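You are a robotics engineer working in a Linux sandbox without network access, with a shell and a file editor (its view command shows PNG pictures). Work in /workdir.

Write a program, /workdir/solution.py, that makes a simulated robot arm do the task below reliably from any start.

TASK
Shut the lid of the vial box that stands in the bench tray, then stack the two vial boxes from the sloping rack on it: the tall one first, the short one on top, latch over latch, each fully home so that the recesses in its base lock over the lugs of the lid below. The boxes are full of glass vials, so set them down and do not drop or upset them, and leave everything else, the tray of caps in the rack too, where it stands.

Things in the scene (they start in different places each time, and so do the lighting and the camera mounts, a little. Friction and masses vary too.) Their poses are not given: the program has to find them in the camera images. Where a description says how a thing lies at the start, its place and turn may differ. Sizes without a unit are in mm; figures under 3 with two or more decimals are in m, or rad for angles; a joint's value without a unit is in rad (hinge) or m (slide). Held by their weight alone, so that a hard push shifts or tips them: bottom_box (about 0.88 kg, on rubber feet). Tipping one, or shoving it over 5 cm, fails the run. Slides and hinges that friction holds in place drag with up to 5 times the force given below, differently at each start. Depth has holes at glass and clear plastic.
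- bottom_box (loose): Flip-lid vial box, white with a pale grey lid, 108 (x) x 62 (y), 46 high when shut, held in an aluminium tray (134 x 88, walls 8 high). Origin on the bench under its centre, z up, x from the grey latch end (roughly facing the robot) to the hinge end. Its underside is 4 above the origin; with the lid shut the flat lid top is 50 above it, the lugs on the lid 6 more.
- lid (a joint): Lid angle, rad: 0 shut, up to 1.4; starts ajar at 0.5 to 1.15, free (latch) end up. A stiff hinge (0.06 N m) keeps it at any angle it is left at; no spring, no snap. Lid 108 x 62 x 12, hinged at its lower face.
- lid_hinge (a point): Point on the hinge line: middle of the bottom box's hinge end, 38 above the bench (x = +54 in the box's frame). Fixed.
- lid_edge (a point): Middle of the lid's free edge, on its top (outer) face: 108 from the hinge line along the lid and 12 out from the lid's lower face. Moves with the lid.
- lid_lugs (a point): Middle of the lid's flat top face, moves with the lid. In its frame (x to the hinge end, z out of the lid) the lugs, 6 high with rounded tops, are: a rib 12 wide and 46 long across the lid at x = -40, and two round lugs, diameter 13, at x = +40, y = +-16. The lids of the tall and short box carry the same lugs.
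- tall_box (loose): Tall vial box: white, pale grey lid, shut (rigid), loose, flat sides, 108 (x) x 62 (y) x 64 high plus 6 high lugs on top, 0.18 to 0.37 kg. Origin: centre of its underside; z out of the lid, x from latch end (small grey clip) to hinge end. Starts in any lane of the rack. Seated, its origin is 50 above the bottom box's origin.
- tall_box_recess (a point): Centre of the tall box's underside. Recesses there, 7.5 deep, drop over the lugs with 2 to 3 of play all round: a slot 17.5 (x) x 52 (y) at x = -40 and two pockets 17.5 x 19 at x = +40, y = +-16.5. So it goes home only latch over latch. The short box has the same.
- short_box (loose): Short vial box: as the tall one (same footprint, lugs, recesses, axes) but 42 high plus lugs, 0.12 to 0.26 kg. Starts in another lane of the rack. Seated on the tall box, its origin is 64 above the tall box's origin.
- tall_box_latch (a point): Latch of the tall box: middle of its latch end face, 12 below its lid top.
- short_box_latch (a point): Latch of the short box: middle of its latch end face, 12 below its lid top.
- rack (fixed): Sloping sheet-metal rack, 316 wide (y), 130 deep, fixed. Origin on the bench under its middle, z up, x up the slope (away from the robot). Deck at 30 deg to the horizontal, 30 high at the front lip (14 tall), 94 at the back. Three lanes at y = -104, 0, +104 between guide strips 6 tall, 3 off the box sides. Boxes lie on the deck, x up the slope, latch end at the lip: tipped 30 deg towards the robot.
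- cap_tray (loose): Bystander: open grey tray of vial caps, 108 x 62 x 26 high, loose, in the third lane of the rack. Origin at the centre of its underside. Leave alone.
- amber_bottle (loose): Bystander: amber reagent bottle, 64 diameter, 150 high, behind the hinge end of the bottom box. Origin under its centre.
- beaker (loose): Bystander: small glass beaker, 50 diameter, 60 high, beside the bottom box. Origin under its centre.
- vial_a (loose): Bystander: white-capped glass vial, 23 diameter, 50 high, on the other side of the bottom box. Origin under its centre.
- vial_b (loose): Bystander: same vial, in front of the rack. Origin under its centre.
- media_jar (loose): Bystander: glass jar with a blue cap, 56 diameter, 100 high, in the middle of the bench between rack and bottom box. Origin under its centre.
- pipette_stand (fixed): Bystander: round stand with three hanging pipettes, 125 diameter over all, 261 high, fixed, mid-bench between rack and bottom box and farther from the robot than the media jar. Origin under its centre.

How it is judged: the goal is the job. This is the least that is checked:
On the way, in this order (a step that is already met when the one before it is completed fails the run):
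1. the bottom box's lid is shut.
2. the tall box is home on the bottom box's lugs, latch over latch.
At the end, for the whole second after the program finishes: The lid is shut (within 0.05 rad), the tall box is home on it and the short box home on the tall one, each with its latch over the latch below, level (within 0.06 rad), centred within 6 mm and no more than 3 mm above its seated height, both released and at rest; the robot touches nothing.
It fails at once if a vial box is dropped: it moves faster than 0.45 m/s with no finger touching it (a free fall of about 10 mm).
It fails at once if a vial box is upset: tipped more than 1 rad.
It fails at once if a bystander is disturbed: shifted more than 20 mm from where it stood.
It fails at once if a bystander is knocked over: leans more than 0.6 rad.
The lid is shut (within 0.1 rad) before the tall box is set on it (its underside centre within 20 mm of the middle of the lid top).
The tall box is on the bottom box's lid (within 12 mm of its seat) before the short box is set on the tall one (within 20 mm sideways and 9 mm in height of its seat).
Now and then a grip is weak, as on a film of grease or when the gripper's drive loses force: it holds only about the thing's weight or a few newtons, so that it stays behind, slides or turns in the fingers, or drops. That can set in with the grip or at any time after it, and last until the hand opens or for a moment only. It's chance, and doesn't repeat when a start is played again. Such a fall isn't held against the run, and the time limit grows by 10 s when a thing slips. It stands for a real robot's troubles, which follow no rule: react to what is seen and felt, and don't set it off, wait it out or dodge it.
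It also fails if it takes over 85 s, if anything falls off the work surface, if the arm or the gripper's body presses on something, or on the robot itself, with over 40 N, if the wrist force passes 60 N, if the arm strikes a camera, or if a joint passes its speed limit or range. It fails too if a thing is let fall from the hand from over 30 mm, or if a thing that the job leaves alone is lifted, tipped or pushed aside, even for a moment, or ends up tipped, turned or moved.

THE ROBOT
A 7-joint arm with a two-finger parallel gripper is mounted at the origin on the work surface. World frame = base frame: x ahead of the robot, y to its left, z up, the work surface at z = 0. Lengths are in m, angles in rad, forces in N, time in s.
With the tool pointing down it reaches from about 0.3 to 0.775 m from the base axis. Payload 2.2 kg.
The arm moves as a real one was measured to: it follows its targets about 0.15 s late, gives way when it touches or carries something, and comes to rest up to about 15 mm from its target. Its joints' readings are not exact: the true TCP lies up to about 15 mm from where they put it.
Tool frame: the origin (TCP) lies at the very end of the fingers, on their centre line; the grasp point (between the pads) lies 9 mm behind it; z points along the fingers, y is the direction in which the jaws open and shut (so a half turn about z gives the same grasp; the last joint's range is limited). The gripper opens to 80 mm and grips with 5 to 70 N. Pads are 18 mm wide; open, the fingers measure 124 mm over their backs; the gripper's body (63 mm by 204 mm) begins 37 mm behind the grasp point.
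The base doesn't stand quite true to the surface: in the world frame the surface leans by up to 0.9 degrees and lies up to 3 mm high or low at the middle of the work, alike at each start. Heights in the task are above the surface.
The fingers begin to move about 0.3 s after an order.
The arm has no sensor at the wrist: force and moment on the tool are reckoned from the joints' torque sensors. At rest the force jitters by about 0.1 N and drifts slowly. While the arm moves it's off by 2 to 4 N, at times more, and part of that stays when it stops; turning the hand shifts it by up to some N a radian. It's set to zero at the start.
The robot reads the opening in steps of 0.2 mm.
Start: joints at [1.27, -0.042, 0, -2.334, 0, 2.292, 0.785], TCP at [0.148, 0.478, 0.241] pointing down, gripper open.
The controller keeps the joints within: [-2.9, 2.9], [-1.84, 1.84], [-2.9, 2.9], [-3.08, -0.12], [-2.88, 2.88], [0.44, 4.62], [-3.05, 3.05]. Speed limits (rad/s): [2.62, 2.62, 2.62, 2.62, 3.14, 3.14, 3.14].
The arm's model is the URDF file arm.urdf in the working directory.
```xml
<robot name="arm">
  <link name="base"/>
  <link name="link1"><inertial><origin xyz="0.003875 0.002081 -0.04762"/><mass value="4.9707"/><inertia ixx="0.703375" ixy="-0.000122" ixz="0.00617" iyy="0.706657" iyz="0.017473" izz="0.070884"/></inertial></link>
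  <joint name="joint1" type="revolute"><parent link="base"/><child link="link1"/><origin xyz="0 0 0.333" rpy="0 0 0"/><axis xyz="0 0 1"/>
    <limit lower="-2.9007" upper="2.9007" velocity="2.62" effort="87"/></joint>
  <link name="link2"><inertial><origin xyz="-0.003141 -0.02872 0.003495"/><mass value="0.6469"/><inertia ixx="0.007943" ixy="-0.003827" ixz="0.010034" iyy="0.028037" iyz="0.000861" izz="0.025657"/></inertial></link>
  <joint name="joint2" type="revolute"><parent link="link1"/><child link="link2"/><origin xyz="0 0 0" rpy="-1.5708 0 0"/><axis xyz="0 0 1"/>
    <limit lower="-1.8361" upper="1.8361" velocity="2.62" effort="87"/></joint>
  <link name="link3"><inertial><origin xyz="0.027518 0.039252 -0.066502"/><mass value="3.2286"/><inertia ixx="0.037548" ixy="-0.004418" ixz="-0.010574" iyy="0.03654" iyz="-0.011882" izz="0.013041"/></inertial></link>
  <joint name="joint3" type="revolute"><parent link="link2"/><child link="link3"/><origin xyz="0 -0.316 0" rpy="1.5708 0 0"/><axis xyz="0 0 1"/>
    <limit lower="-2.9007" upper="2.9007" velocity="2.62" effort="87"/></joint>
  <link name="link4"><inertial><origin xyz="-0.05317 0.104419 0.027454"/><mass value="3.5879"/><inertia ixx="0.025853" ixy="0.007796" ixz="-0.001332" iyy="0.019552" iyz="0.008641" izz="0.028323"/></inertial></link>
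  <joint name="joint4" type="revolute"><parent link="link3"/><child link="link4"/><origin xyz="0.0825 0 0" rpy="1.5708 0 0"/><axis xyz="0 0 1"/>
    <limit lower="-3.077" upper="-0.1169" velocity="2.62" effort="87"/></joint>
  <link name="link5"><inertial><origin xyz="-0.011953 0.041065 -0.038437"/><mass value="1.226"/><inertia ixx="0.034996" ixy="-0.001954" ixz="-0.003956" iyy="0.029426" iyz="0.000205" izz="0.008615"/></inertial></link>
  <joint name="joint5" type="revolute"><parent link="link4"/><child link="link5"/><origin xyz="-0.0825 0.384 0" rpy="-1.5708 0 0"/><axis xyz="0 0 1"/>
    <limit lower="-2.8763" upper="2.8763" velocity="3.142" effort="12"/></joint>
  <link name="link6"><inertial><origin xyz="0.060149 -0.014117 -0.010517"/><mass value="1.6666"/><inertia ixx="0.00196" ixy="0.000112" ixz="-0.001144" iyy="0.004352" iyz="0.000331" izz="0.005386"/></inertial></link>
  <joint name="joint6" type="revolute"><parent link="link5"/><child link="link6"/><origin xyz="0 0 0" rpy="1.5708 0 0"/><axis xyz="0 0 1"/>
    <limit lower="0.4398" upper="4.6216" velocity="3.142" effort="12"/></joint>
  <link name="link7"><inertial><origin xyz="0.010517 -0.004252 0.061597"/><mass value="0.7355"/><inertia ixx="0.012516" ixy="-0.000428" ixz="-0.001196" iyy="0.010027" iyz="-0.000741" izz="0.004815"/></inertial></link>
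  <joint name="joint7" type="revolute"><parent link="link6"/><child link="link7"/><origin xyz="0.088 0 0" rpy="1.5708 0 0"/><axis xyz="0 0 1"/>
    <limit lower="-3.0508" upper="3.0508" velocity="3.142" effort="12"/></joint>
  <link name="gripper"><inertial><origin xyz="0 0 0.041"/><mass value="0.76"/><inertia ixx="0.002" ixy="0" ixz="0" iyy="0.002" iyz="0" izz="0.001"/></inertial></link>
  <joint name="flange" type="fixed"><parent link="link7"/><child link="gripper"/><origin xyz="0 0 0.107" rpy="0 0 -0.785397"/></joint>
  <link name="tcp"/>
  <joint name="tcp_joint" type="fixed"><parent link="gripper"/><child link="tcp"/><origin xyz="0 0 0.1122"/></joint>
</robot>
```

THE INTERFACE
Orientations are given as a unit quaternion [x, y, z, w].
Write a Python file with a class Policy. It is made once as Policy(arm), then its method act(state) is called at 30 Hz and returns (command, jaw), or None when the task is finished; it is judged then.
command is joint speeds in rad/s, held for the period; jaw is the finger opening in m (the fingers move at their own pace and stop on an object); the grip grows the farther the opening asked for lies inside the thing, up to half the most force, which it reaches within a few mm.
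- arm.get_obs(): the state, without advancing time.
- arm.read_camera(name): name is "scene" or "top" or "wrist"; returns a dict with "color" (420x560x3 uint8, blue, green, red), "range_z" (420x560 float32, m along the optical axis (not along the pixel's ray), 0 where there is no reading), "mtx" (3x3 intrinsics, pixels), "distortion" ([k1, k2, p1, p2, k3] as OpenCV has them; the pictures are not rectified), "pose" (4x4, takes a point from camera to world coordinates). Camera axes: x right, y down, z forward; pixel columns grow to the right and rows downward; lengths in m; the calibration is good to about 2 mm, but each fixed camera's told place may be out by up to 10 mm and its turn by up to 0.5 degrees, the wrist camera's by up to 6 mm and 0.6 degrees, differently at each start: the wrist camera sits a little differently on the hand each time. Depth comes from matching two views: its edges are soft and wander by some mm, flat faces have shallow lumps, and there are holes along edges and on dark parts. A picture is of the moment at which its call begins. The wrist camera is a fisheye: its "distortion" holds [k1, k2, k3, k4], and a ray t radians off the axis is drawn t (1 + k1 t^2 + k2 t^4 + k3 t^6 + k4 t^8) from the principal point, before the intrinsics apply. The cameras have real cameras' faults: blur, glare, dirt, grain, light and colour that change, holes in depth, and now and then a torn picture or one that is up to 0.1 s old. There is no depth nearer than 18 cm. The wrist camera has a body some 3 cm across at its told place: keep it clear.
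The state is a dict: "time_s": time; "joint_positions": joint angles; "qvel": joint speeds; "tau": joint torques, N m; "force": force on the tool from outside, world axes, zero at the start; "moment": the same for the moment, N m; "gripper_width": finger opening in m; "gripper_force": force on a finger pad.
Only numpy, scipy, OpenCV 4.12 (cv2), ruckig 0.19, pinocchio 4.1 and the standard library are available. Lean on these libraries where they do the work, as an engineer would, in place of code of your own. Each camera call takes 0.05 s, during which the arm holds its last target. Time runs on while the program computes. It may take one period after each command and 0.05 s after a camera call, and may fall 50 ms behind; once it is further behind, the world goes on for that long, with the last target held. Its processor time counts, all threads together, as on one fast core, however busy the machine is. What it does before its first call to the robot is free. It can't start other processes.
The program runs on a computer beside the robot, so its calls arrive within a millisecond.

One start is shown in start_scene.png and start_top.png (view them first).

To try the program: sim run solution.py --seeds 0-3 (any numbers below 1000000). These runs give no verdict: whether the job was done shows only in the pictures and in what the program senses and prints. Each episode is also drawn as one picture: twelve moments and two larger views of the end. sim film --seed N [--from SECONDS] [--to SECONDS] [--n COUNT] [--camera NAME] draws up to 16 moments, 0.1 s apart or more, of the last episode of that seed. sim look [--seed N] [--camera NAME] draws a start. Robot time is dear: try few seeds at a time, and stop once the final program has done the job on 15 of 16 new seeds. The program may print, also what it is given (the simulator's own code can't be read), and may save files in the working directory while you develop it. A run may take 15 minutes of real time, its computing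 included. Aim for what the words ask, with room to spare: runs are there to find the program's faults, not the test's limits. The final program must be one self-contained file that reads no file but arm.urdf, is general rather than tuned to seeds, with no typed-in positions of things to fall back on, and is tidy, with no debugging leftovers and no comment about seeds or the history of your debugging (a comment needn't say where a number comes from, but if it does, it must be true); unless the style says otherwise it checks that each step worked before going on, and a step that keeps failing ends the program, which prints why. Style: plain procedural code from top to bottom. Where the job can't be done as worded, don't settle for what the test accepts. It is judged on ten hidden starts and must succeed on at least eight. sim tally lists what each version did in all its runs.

View /workdir/start_scene.png

View /workdir/start_top.png

```bash
cd /workdir; ls -la; sim --help; cat arm.urdf | head -5; nproc; python3 -c "import matplotlib; print(matplotlib.__version__)"
```

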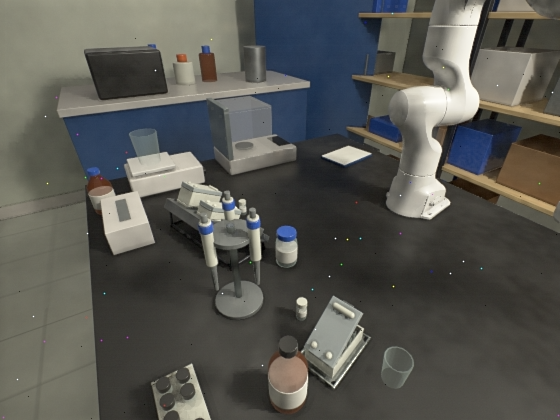

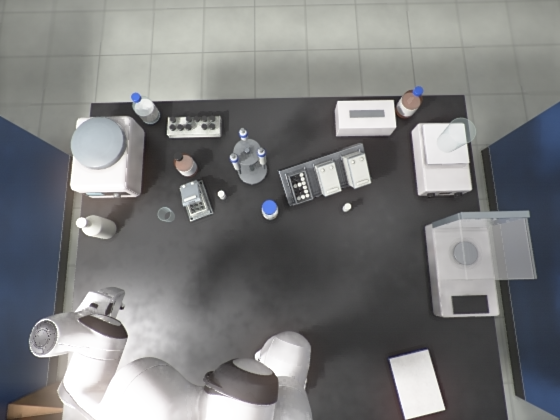

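```text
total 524
drwxr-xr-x  3 agent agent   4096 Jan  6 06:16 .
drwxr-xr-x 23 root  root    4096 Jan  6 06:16 ..
-rw-r--r--  1 agent agent   3568 Jan  1  1970 arm.urdf
drwxr-xr-x  2 agent agent   4096 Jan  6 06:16 pics
-rw-r--r--  1 agent agent 280236 Jan  1  1970 start_scene.png
-rw-r--r--  1 agent agent 234675 Jan  1  1970 start_top.png
usage: sim [-h] {run,look,film,tally} ...

positional arguments:
  {run,look,film,tally}

options:
  -h, --help            show this help message and exit
<robot name="arm">
  <link name="base"/>
  <link name="link1"><inertial><origin xyz="0.003875 0.002081 -0.04762"/><mass value="4.9707"/><inertia ixx="0.703375" ixy="-0.000122" ixz="0.00617" iyy="0.706657" iyz="0.017473" izz="0.070884"/></inertial></link>
  <joint name="joint1" type="revolute"><parent link="base"/><child link="link1"/><origin xyz="0 0 0.333" rpy="0 0 0"/><axis xyz="0 0 1"/>
    <limit lower="-2.9007" upper="2.9007" velocity="2.62" effort="87"/></joint>
4
Traceback (most recent call last):
  File "<string>", line 1, in <module>
    import matplotlib; print(matplotlib.__version__)
    ^^^^^^^^^^^^^^^^^
ModuleNotFoundError: No module named 'matplotlib'
```

```bash
cd /workdir; for c in run look film tally; do sim $c --help; done; ls pics; python3 -V; python3 -m pip list 2>/dev/null; which sim
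```

```bash
cd /workdir; sim look --seed 1 --camera wrist; sim look --seed 1 --camera top; sim look --seed 2 --camera top;  sim look --seed 3 --camera top; sim look --seed 2 --camera scene; ls pics
```

```text
usage: sim run [-h] [--seeds SEEDS] [--film] program

positional arguments:
  program

options:
  -h, --help     show this help message and exit
  --seeds SEEDS
  --film
usage: sim look [-h] [--seed SEED] [--camera CAMERA]

options:
  -h, --help       show this help message and exit
  --seed SEED
  --camera CAMERA
usage: sim film [-h] [--seed SEED] [--from START] [--to STOP] [--n N]
                [--camera CAMERA]

options:
  -h, --help       show this help message and exit
  --seed SEED
  --from START
  --to STOP
  --n N
  --camera CAMERA
usage: sim tally [-h] [program]

positional arguments:
  program

options:
  -h, --help  show this help message and exit
Python 3.13.15
/bin/sim
```

```text
picture: /workdir/pics/look_1.png
picture: /workdir/pics/look_2.png
picture: /workdir/pics/look_3.png
picture: /workdir/pics/look_4.png
picture: /workdir/pics/look_5.png
look_1.png
look_2.png
look_3.png
look_4.png
look_5.png
```

View /workdir/pics/look_1.png

View /workdir/pics/look_2.png

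View /workdir/pics/look_3.png

View /workdir/pics/look_4.png

View /workdir/pics/look_5.png

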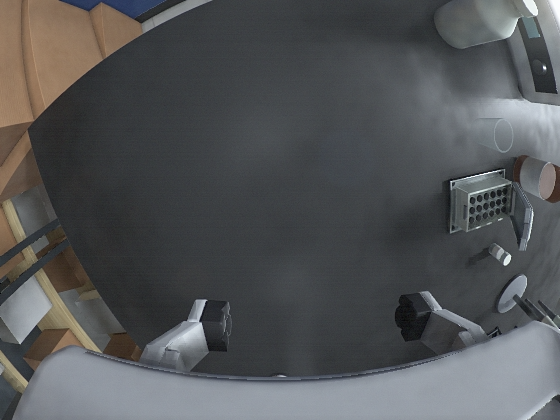

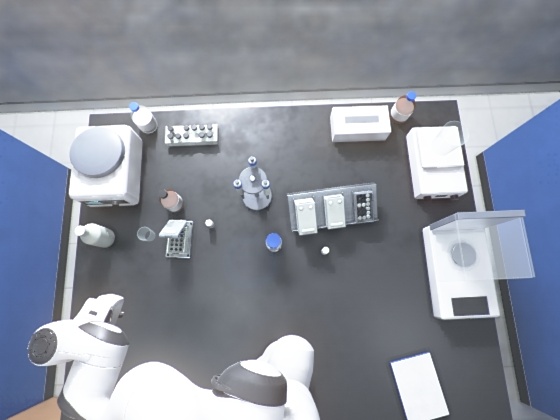

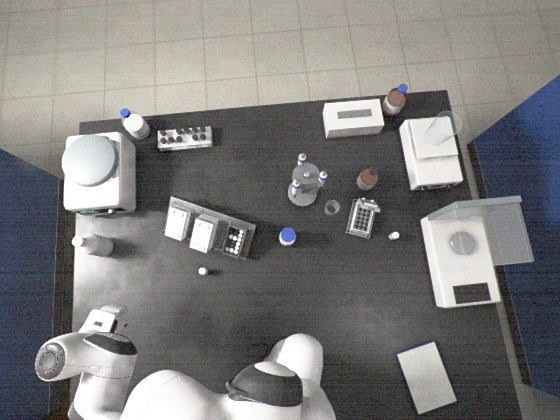

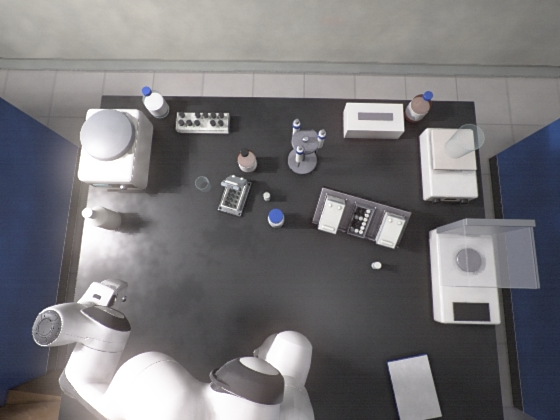

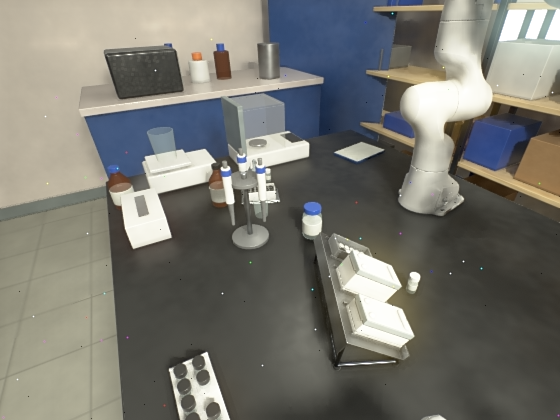

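```bash
cd /workdir; mkdir -p dev data; cat > dev/cap0.py <<'E'
import numpy as np, pickle, time, os
class Policy:
    def __init__(s, arm): s.arm=arm
    def act(s, st):
        d={'st':st}
        for n in ['top','scene','wrist']:
            d[n]=s.arm.read_camera(n)
        d['top2']=s.arm.read_camera('top')
        k=len([f for f in os.listdir('/workdir/data') if f.startswith('start')])
        pickle.dump(d,open('/workdir/data/start_%d.pkl'%time.time_ns(),'wb'))
        print(st)
        for n in ['top','scene','wrist']: print(n,d[n]['mtx'],d[n]['distortion'],d[n]['pose'],d[n].keys())
        return None
E
sim run dev/cap0.py --seeds 0-1; ls data pics
```

```text
seed 0: ran (1.5 s)
  peaks (forces smoothed over 0.04 s; joint_speed as a share of its limit): {'wrist_N': 0.05, 'joint_speed': 0.0}
  printed:
    {'time_s': 0.0, 'joint_positions': array([ 1.26987977e+00, -3.66898068e-02,  1.38972075e-04, -2.33353816e+00,
           -1.75234466e-05,  2.29249248e+00,  7.85438226e-01]), 'qvel': array([-0.0017145 , -0.00098324, -0.00158465, -0.00044888,  0.0005982 ,
            0.0027094 ,  0.00046123]), 'tau': array([  0.10166947, -27.72592174,   0.09476978,  21.40620272,
             0.46903359,   2.43812845,  -0.07757373]), 'force': array([0., 0., 0.]), 'moment': array([-0.00146942, -0.00095048, -0.00221025]), 'gripper_force': 0.0, 'gripper_width': 0.080496}
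    top [[342.6325    0.      279.8675 ]
     [  0.      342.23875 208.63375]
     [  0.        0.        1.     ]] [-0.05389  0.05909 -0.00084  0.00067 -0.01916] [[-0.02746125 -0.9751804   0.2197022   0.25966555]
     [-0.99959862  0.02525819 -0.01283071 -0.00183031]
     [ 0.00696297 -0.21996636 -0.97548261  1.22043361]
     [ 0.          0.          0.          1.        ]] dict_keys(['color', 'range_z', 'mtx', 'distortion', 'pose'])
    scene [[306.52416667   0.         284.52833333]
     [  0.         306.52416667 218.31416667]
     [  0.           0.           1.        ]] [0. 0. 0. 0. 0.] [[-0.89187153  0.260059   -0.37004661  0.79479322]
     [ 0.45226224  0.521653   -0.72342036  0.58884174]
     [ 0.00490395 -0.81255613 -0.58286233  0.57224824]
     [ 0.          0.          0.          1.        ]] dict_keys(['color', 'range_z', 'mtx', 'distortion', 'pose'])
    wrist [[262.451    0.     276.294 ]
     [  0.     262.4545 219.0795]
     [  0.       0.       1.    ]] [-2.335e-02 -2.700e-04 -9.000e-05 -5.200e-04] [[ 0.9549634  -0.27741824 -0.10528064  0.15013556]
     [-0.29672146 -0.89147746 -0.34238036  0.55883805]
     [ 0.00112724  0.35819974 -0.9336443   0.32971376]
     [ 0.          0.          0.          1.        ]] dict_keys(['color', 'range_z', 'mtx', 'distortion', 'pose'])
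seed 1: ran (1.5 s)
  peaks (forces smoothed over 0.04 s; joint_speed as a share of its limit): {'wrist_N': 0.05, 'joint_speed': 0.0}
  printed:
    {'time_s': 0.0, 'joint_positions': array([ 1.26990433e+00, -3.66673017e-02,  1.04725486e-04, -2.33356260e+00,
           -1.05864628e-05,  2.29255744e+00,  7.85389688e-01]), 'qvel': array([-0.00146529, -0.00035034,  0.00166676,  0.00102542,  0.00081212,
            0.00141582,  0.00094948]), 'tau': array([  0.10358329, -27.71168115,   0.10161575,  21.42315455,
             0.48171894,   2.44359783,  -0.0777967 ]), 'force': array([0., 0., 0.]), 'moment': array([ 0.00218109, -0.00499024,  0.00147641]), 'gripper_force': 0.0, 'gripper_width': 0.080496}
    top [[342.6325    0.      279.8675 ]
     [  0.      342.23875 208.63375]
     [  0.        0.        1.     ]] [-0.05389  0.05909 -0.00084  0.00067 -0.01916] [[-0.03890375 -0.97296069  0.22767081  0.23717954]
     [-0.99923873  0.03854373 -0.00602891  0.01042315]
     [-0.00290939 -0.22773204 -0.97371949  1.23815867]
     [ 0.          0.          0.          1.        ]] dict_keys(['color', 'range_z', 'mtx', 'distortion', 'pose'])
    scene [[306.52416667   0.         284.52833333]
     [  0.         306.52416667 218.31416667]
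     [  0.           0.           1.        ]] [0. 0. 0. 0. 0.] [[-8.80864497e-01  2.70645811e-01 -3.88366558e-01  7.99394864e-01]
     [ 4.73368474e-01  5.03346807e-01 -7.22886077e-01  5.68192040e-01]
     [-1.63021460e-04 -8.20605165e-01 -5.71495526e-01  5.30247616e-01]
     [ 0.00000000e+00  0.00000000e+00  0.00000000e+00  1.00000000e+00]] dict_keys(['color', 'range_z', 'mtx', 'distortion', 'pose'])
    wrist [[262.451    0.     276.294 ]
     [  0.     262.4545 219.0795]
     [  0.       0.       1.    ]] [-2.335e-02 -2.700e-04 -9.000e-05 -5.200e-04] [[ 0.95496247 -0.27742018 -0.10528399  0.15013118]
     [-0.29672446 -0.89147397 -0.34238686  0.55883901]
     [ 0.00112709  0.35820694 -0.93364154  0.32970909]
     [ 0.          0.          0.          1.        ]] dict_keys(['color', 'range_z', 'mtx', 'distortion', 'pose'])
2 run
data:
start_1799216248562080372.pkl
start_1799216250125985959.pkl

pics:
look_1.png
look_2.png
look_3.png
look_4.png
look_5.png
```

```bash
cd /workdir; mv data/start_*080372.pkl data/s0.pkl; mv data/start_*5959.pkl data/s1.pkl; cat > dev/u.py <<'E'
import numpy as np, cv2, pickle
def rays(c, fish):
    u,v=np.meshgrid(np.arange(560.),np.arange(420.))
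    p=np.stack([u,v],-1).reshape(-1,1,2)
    D=np.array(c['distortion'],float)
    n=cv2.fisheye.undistortPoints(p,c['mtx'],D) if fish else cv2.undistortPoints(p,c['mtx'],D)
    return np.concatenate([n.reshape(420,560,2),np.ones((420,560,1))],-1)
def cloud(c,fish):
    P=rays(c,fish)*c['range_z'][...,None]
    W=P@c['pose'][:3,:3].T+c['pose'][:3,3]
    W[c['range_z']<=0]=np.nan
    return W
def hviz(z,lo=-0.02,hi=0.16):
    im=cv2.applyColorMap(np.clip(np.nan_to_num((z-lo)/(hi-lo))*255,0,255).astype(np.uint8),cv2.COLORMAP_TURBO)
    im[np.isnan(z)]=0
    return im
E
cat > dev/v0.py <<'E'
from u import *
import pinocchio as pin
d=pickle.load(open('../data/s0.pkl','rb'))
rows=[]
for n in ['top','scene','wrist']:
    W=cloud(d[n],n=='wrist')
    a=np.hstack([d[n]['color'],hviz(W[...,2])])
    if n=='top': cv2.imwrite('../pics/b.png',cv2.resize(np.vstack([a[100:250,130:400],a[100:250,690:960]]),None,fx=4,fy=4,interpolation=cv2.INTER_NEAREST))
    rows.append(a)
cv2.imwrite('../pics/a.png',np.vstack(rows))
m=pin.buildModelFromUrdf('../arm.urdf');da=m.createData()
pin.framesForwardKinematics(m,da,d['st']['joint_positions'])
T=da.oMf[m.getFrameId('tcp')].homogeneous
np.set_printoptions(precision=4,suppress=True)
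print(T);print(np.linalg.inv(T)@d['wrist']['pose'])
E
cd dev; python3 v0.py
```

View /workdir/pics/a.png

View /workdir/pics/b.png

```text
[[ 0.2963  0.9551 -0.0013  0.1481]
 [ 0.9551 -0.2963 -0.0041  0.4774]
 [-0.0043  0.     -1.      0.239 ]
 [ 0.      0.      0.      1.    ]]
[[-0.0005 -0.9352 -0.3542  0.078 ]
 [ 1.     -0.0009  0.0009 -0.0222]
 [-0.0011 -0.3542  0.9352 -0.0911]
 [ 0.      0.      0.      1.    ]]
```

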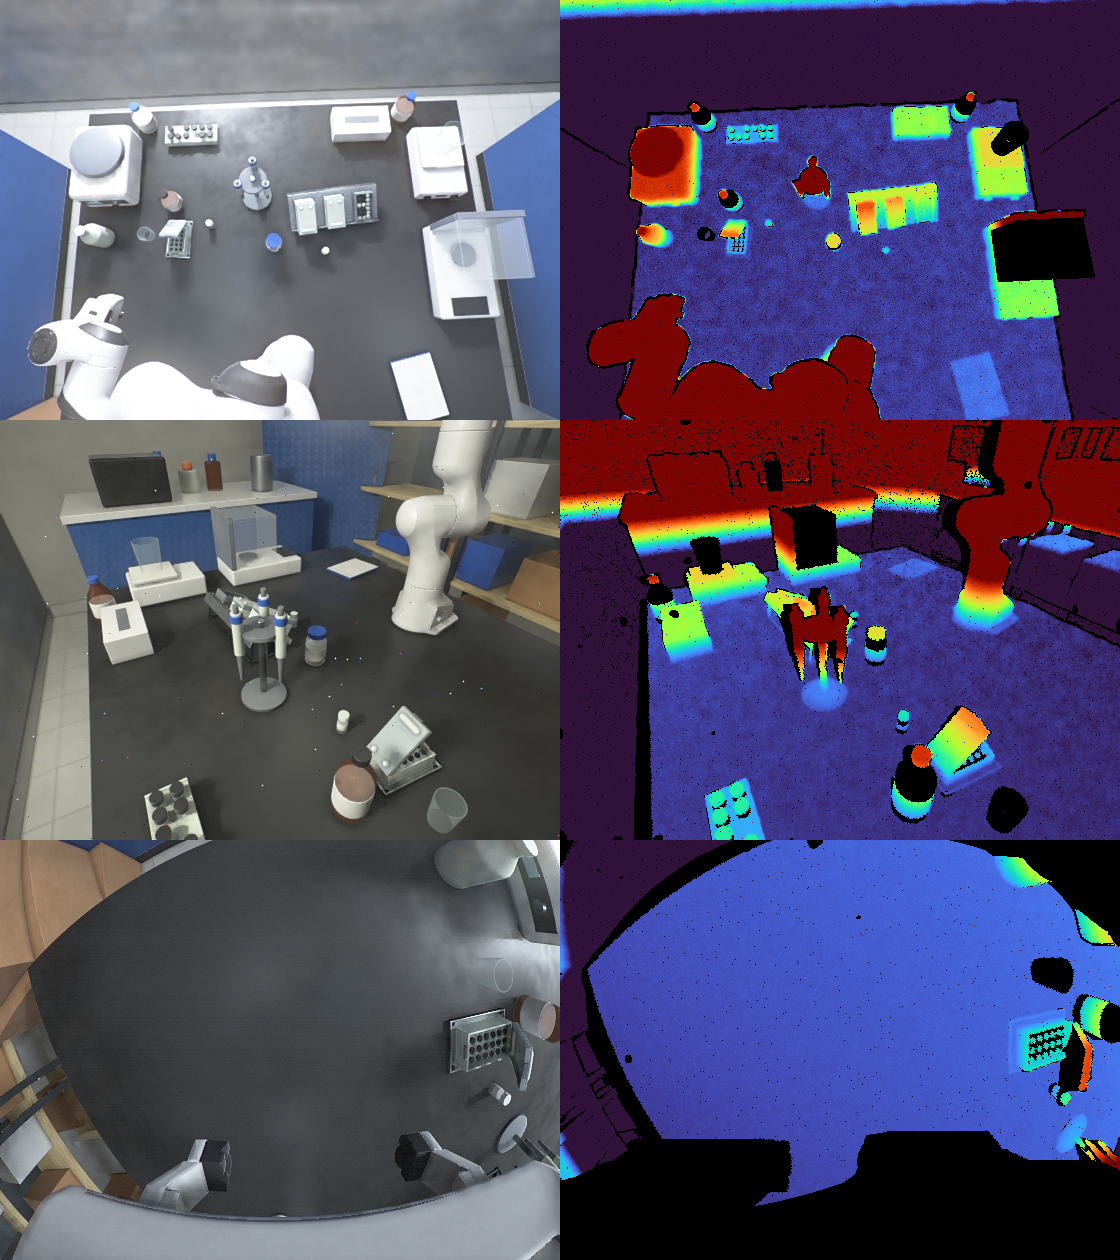

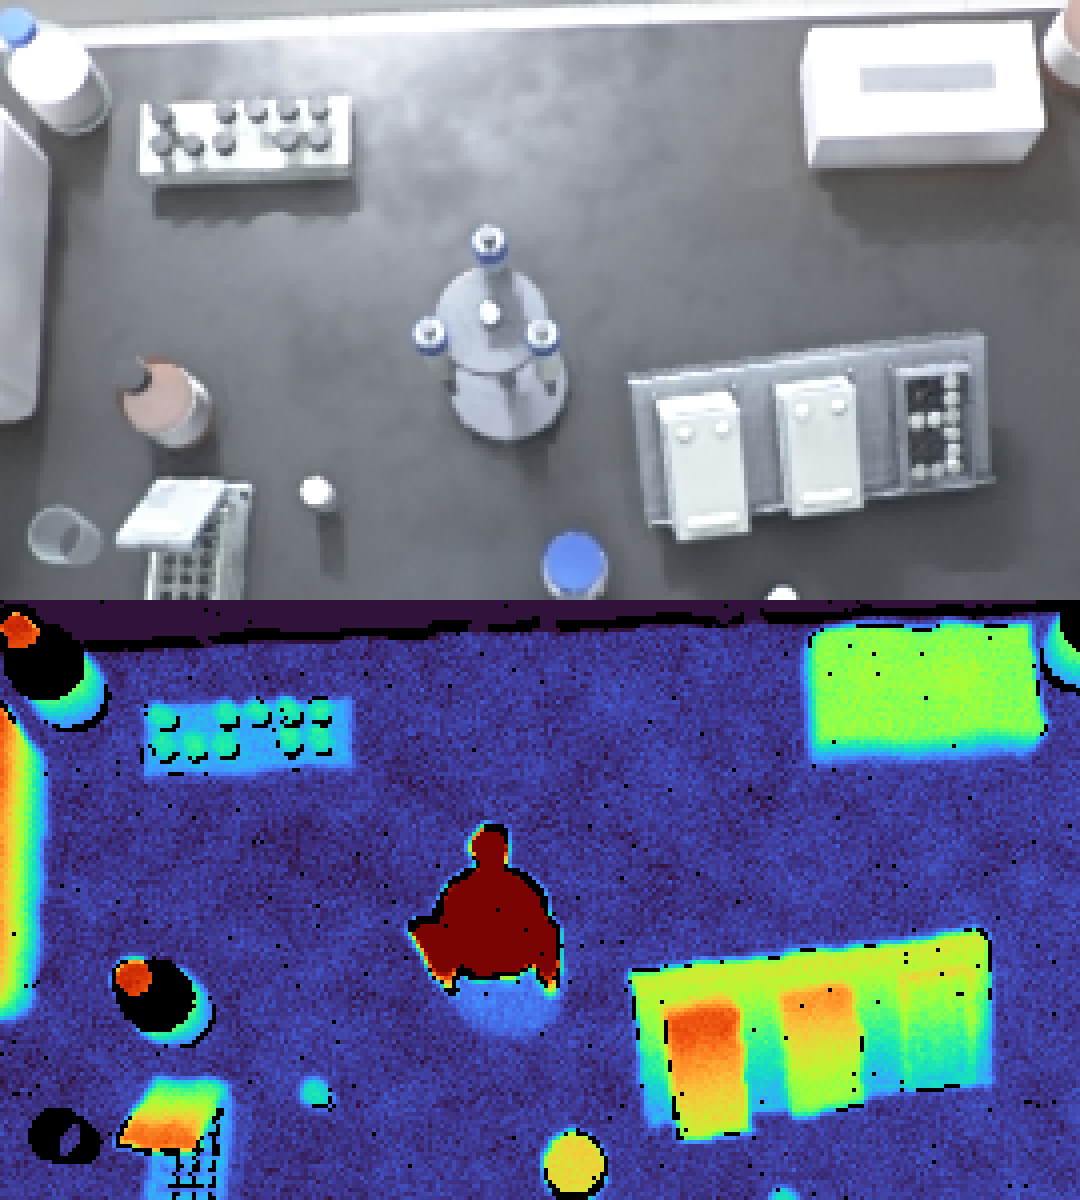

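```bash
cd /workdir; mv data/s0.pkl data/t.pkl; mv data/s1.pkl data/s0.pkl; mv data/t.pkl data/s1.pkl; cat > dev/cap0.py <<'E'
import numpy as np, pickle, time, os
class Policy:
    def __init__(s, arm): s.arm=arm
    def act(s, st):
        d={'st':st}
        for n in ['top','scene','wrist']:
            d[n]=s.arm.read_camera(n)
        d['top2']=s.arm.read_camera('top')
        f='/workdir/data/start_%d.pkl'%time.time_ns()
        pickle.dump(d,open(f,'wb'))
        print(f)
        return None
E
sim run dev/cap0.py --seeds 2-11 > /tmp/o.txt; python3 - <<'E'
import re,os
t=open('/tmp/o.txt').read()
for s,f in re.findall(r'seed (\d+):.*?(/workdir/data/start_\d+.pkl)',t,re.S): os.rename(f,f'/workdir/data/s{s}.pkl')
E
cat > dev/v1.py <<'E'
from u import *
ims=[]
for s in range(12):
    d=pickle.load(open(f'../data/s{s}.pkl','rb'))
    W=cloud(d['top'],False).reshape(-1,3); W=W[np.isfinite(W[:,0])]
    r=0.004
    i=((0.95-W[:,0])/r).astype(int); j=((0.65-W[:,1])/r).astype(int)
    ok=(i>=0)&(i<175)&(j>=0)&(j<325)
    H=np.full((175,325),-1.); np.maximum.at(H,(i[ok],j[ok]),W[ok,2]); H[H==-1]=np.nan
    im=cv2.resize(hviz(H),None,fx=1.6,fy=1.6,interpolation=cv2.INTER_NEAREST)
    for x in np.arange(0.3,0.9,0.1): cv2.line(im,(0,int((0.95-x)/r*1.6)),(10,int((0.95-x)/r*1.6)),(255,255,255))
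    cv2.putText(im,str(s),(20,20),0,0.7,(255,255,255))
    ims.append(im)
cv2.imwrite('../pics/a.png',np.vstack([np.hstack(ims[k:k+3]) for k in range(0,12,3)]))
E
cd dev; python3 v1.py
```

View /workdir/pics/a.png

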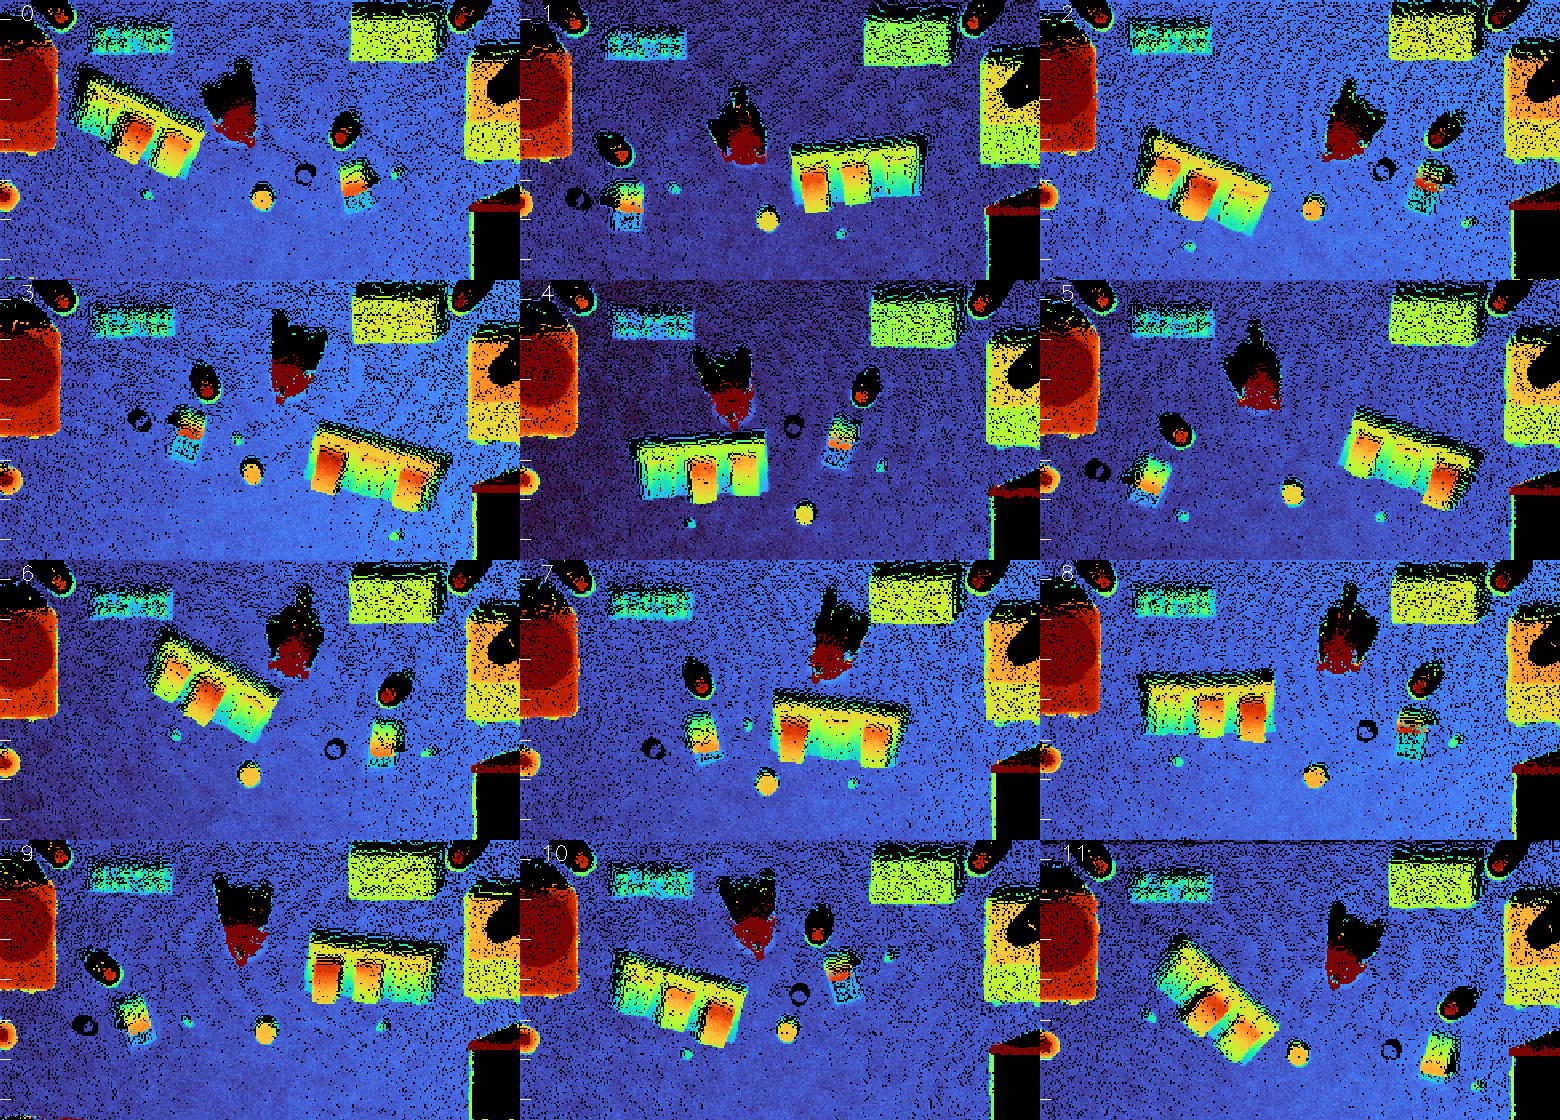

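```bash
cd /workdir; cat > dev/base.py <<'E'
import cv2
import numpy as np
import pinocchio as pin
from ruckig import InputParameter, Ruckig, Trajectory
from scipy.optimize import least_squares
from scipy.spatial.transform import Rotation
cv2.setNumThreads(1)
DT=1/30
MODEL=pin.buildModelFromUrdf('/workdir/arm.urdf' if __name__=='base' else 'arm.urdf'); DATA=MODEL.createData(); TCP=MODEL.getFrameId('tcp')
Q_LO=np.array([-2.9,-1.84,-2.9,-3.08,-2.88,0.44,-3.05]);Q_HI=np.array([2.9,1.84,2.9,-0.12,2.88,4.62,3.05])
def pose(x=0.,y=0.,z=0.,roll=0.,pitch=0.,yaw=0.):
    T=np.eye(4); T[:3,:3]=pin.rpy.rpyToMatrix(roll,pitch,yaw); T[:3,3]=x,y,z
    return T
inv=np.linalg.inv
def apply(T,p): return p@T[:3,:3].T+T[:3,3]
def fk(q):
    pin.framesForwardKinematics(MODEL,DATA,q); return DATA.oMf[TCP].homogeneous.copy()
def jac(q): return pin.computeFrameJacobian(MODEL,DATA,q,TCP,pin.LOCAL_WORLD_ALIGNED)
def perr(A,B): return np.r_[A[:3,3]-B[:3,3],pin.log3(A[:3,:3]@B[:3,:3].T)]
def ik(T,q):
    q=q.copy()
    for _ in range(60):
        e=perr(T,fk(q)); J=jac(q)
        P=J.T@np.linalg.inv(J@J.T+1e-5*np.eye(6))
        d=P@e+(np.eye(7)-P@J)@(np.array([0,0,-0.5*q[2],0,0,0,0]))
        q=np.clip(q+d*min(1,0.3/(np.abs(d).max()+1e-12)),Q_LO+.05,Q_HI-.05)
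        if np.abs(d).max()<1e-5: break
    return q
RAYS={}
def rays(c):
    key=c['mtx'].tobytes()
    if key not in RAYS:
        p=np.stack(np.meshgrid(np.arange(560.),np.arange(420.)),-1).reshape(-1,1,2)
        D=np.array(c['distortion'],float)
        n=(cv2.fisheye.undistortPoints if len(D)==4 else cv2.undistortPoints)(p,c['mtx'],D)
        RAYS[key]=np.concatenate([n.reshape(420,560,2),np.ones((420,560,1))],-1)
    return RAYS[key]
def cloud(c):
    ok=c['range_z']>0
    return apply(c['pose'],rays(c)[ok]*c['range_z'][ok][:,None])
def bench(P):
    p=P[(np.abs(P[:,2])<0.04)&(np.hypot(P[:,0],P[:,1])<0.8)&(P[:,0]>0.15)][::7]
    A=np.c_[p[:,:2],np.ones(len(p))]; keep=np.ones(len(p),bool)
    for tol in (0.015,0.008,0.005,0.005):
        k=np.linalg.lstsq(A[keep],p[keep,2],rcond=None)[0]; keep=np.abs(A@k-p[:,2])<tol
    return k
CELL=0.004; X0,Y0,NX,NY=0.15,-0.65,180,325
def hmap(P):
    i=((P[:,0]-X0)/CELL).round().astype(int); j=((P[:,1]-Y0)/CELL).round().astype(int)
    ok=(i>=0)&(i<NX)&(j>=0)&(j<NY)
    H=np.zeros((NX,NY),np.float32); np.maximum.at(H,(i[ok],j[ok]),P[ok,2])
    return cv2.morphologyEx(H,cv2.MORPH_CLOSE,np.ones((3,3)))
def match(H,shape,half,yaws):
    g=np.arange(-half,half+1)*CELL; X,Y=np.meshgrid(g,g,indexing='ij'); best=(np.inf,)
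    Hp=cv2.copyMakeBorder(np.minimum(H,0.15),half,half,half,half,cv2.BORDER_CONSTANT,value=0)
    for a in yaws:
        t=shape(np.cos(a)*X+np.sin(a)*Y,-np.sin(a)*X+np.cos(a)*Y).astype(np.float32)
        m=np.isfinite(t).astype(np.float32)
        c=cv2.matchTemplate(Hp,np.nan_to_num(t),cv2.TM_SQDIFF,mask=m)/m.sum()
        v,_,(j,i),_=cv2.minMaxLoc(c)
        if v<best[0]: best=(v,X0+i*CELL,Y0+j*CELL,a)
    return (np.sqrt(best[0]),)+best[1:]
def rack_shape(x,y):
    h=np.where((abs(x)<0.056)&(abs(y)<0.158),0.062+x*np.tan(np.pi/6),0.)
    lane=(abs((y+0.052)%0.104-0.052)<0.031)&(abs(y)<0.15)&(x>-0.075)&(x<0.02)
    h=np.where(lane,0.112+x*np.tan(np.pi/6),h)
    return np.where((abs(x+0.01)<0.09)&(abs(y)<0.175),h,np.nan)
def open_shape(a):
    def f(x,y):
        h=np.where((abs(x)<0.054)&(abs(y)<0.031),0.036,0.)
        r=0.054+0.012*np.sin(a)-x
        h=np.where((r>0)&(r<0.108*np.cos(a)+0.012*np.sin(a))&(abs(y)<0.031),0.038+0.012*np.cos(a)+np.minimum(r*np.tan(a),0.108*np.sin(a)),h)
        return np.where((abs(x)<0.08)&(abs(y)<0.052),h,np.nan)
    return f
def survey(c):
    P=cloud(c); k=bench(P); P[:,2]-=P[:,:2]@k[:2]+k[2]
    H=hmap(P)
    rk=match(H,rack_shape,50,np.arange(-1.2,1.21,0.08))
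    R=pose(rk[1],rk[2],0,yaw=rk[3])
    bb=min(match(H,open_shape(a),24,np.arange(-0.9,0.91,0.15))+(a,) for a in (0.55,0.75,0.95,1.12))
    B=pose(bb[1],bb[2],0,yaw=bb[3])
    lanes=[]
    for y in (-0.104,0,0.104):
        L=R@pose(-0.0563,y,0.030,pitch=-np.pi/6)@pose(0.054)
        p=apply(inv(L),P); p=p[(abs(p[:,0])<0.03)&(abs(p[:,1])<0.018)&(abs(p[:,2]-0.04)<0.05)]
        lanes.append((np.median(p[:,2]),L))
    return k,H,rk,bb,R,B,lanes
E
cat > dev/v2.py <<'E'
from u import hviz,pickle
from base import *
import time
np.set_printoptions(precision=3,suppress=True)
ims=[]
for s in range(12):
    d=pickle.load(open(f'../data/s{s}.pkl','rb'))
    rays(d['top']);t=time.process_time()
    k,H,rk,bb,R,B,lanes=survey(d['top'])
    print(s,k,np.array(rk),np.array(bb),np.array([l[0] for l in lanes]),round(time.process_time()-t,2))
    im=cv2.resize(hviz(H),None,fx=1.6,fy=1.6,interpolation=cv2.INTER_NEAREST)
    for T,(a,b) in ((R,(0.056,0.158)),(B,(0.054,0.031))):
        p=apply(T,np.array([[a,b,0],[a,-b,0],[-a,-b,0],[-a,b,0]]))
        cv2.polylines(im,[(np.c_[p[:,1]-Y0,p[:,0]-X0]/CELL*1.6+.8).astype(np.int32)],True,(255,255,255))
    ims.append(im[::-1,::-1])
cv2.imwrite('../pics/a.png',np.vstack([np.hstack(ims[k:k+3]) for k in range(0,12,3)]))
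E
cd dev; python3 v2.py
```

View /workdir/pics/a.png

```text
0 [-0.    -0.008 -0.001] [ 0.028  0.638  0.302 -0.48 ] [ 0.019  0.474 -0.242  0.3    0.95 ] [0.045 0.069 0.015] 2.87
1 [-0.    -0.002 -0.01 ] [ 0.027  0.518 -0.186  0.16 ] [ 0.019  0.43   0.382 -0.15   0.95 ] [0.014 0.044 0.063] 2.67
2 [ 0.006 -0.008 -0.   ] [ 0.028  0.494  0.238 -0.4  ] [ 0.02   0.474 -0.31  -0.3    1.12 ] [0.015 0.069 0.046] 2.61
3 [ 0.001 -0.015  0.002] [ 0.028  0.482 -0.278 -0.24 ] [ 0.016  0.55   0.182 -0.3    1.12 ] [0.047 0.012 0.066] 2.77
4 [-0.001 -0.009 -0.011] [0.027 0.486 0.194 0.   ] [ 0.016  0.538 -0.15  -0.15   0.95 ] [0.043 0.069 0.015] 2.9
5 [ 0.001 -0.009 -0.007] [ 0.027  0.506 -0.266 -0.32 ] [ 0.02   0.446  0.374 -0.45   0.75 ] [0.07  0.014 0.046] 3.0
6 [ 0.004 -0.016 -0.005] [ 0.028  0.63   0.118 -0.48 ] [ 0.015  0.482 -0.306 -0.15   0.75 ] [0.014 0.069 0.044] 2.51
7 [ 0.008 -0.011 -0.005] [ 0.027  0.526 -0.138 -0.08 ] [0.018 0.494 0.19  0.15  0.75 ] [0.048 0.012 0.068] 2.78
8 [ 0.002 -0.01   0.002] [ 0.026  0.586  0.222 -0.08 ] [ 0.02   0.51  -0.274 -0.15   1.12 ] [0.063 0.045 0.017] 2.88
9 [ 0.003 -0.01  -0.005] [ 0.026  0.622 -0.27  -0.08 ] [0.016 0.494 0.306 0.3   0.75 ] [0.011 0.044 0.065] 2.63
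10 [-0.001 -0.003 -0.004] [ 0.028  0.558  0.25  -0.32 ] [ 0.017  0.598 -0.154  0.3    1.12 ] [0.066 0.045 0.016] 3.14
11 [-0.003 -0.011  0.001] [ 0.028  0.546  0.206 -0.8  ] [ 0.015  0.402 -0.338 -0.3    0.55 ] [0.043 0.067 0.016] 2.67
```

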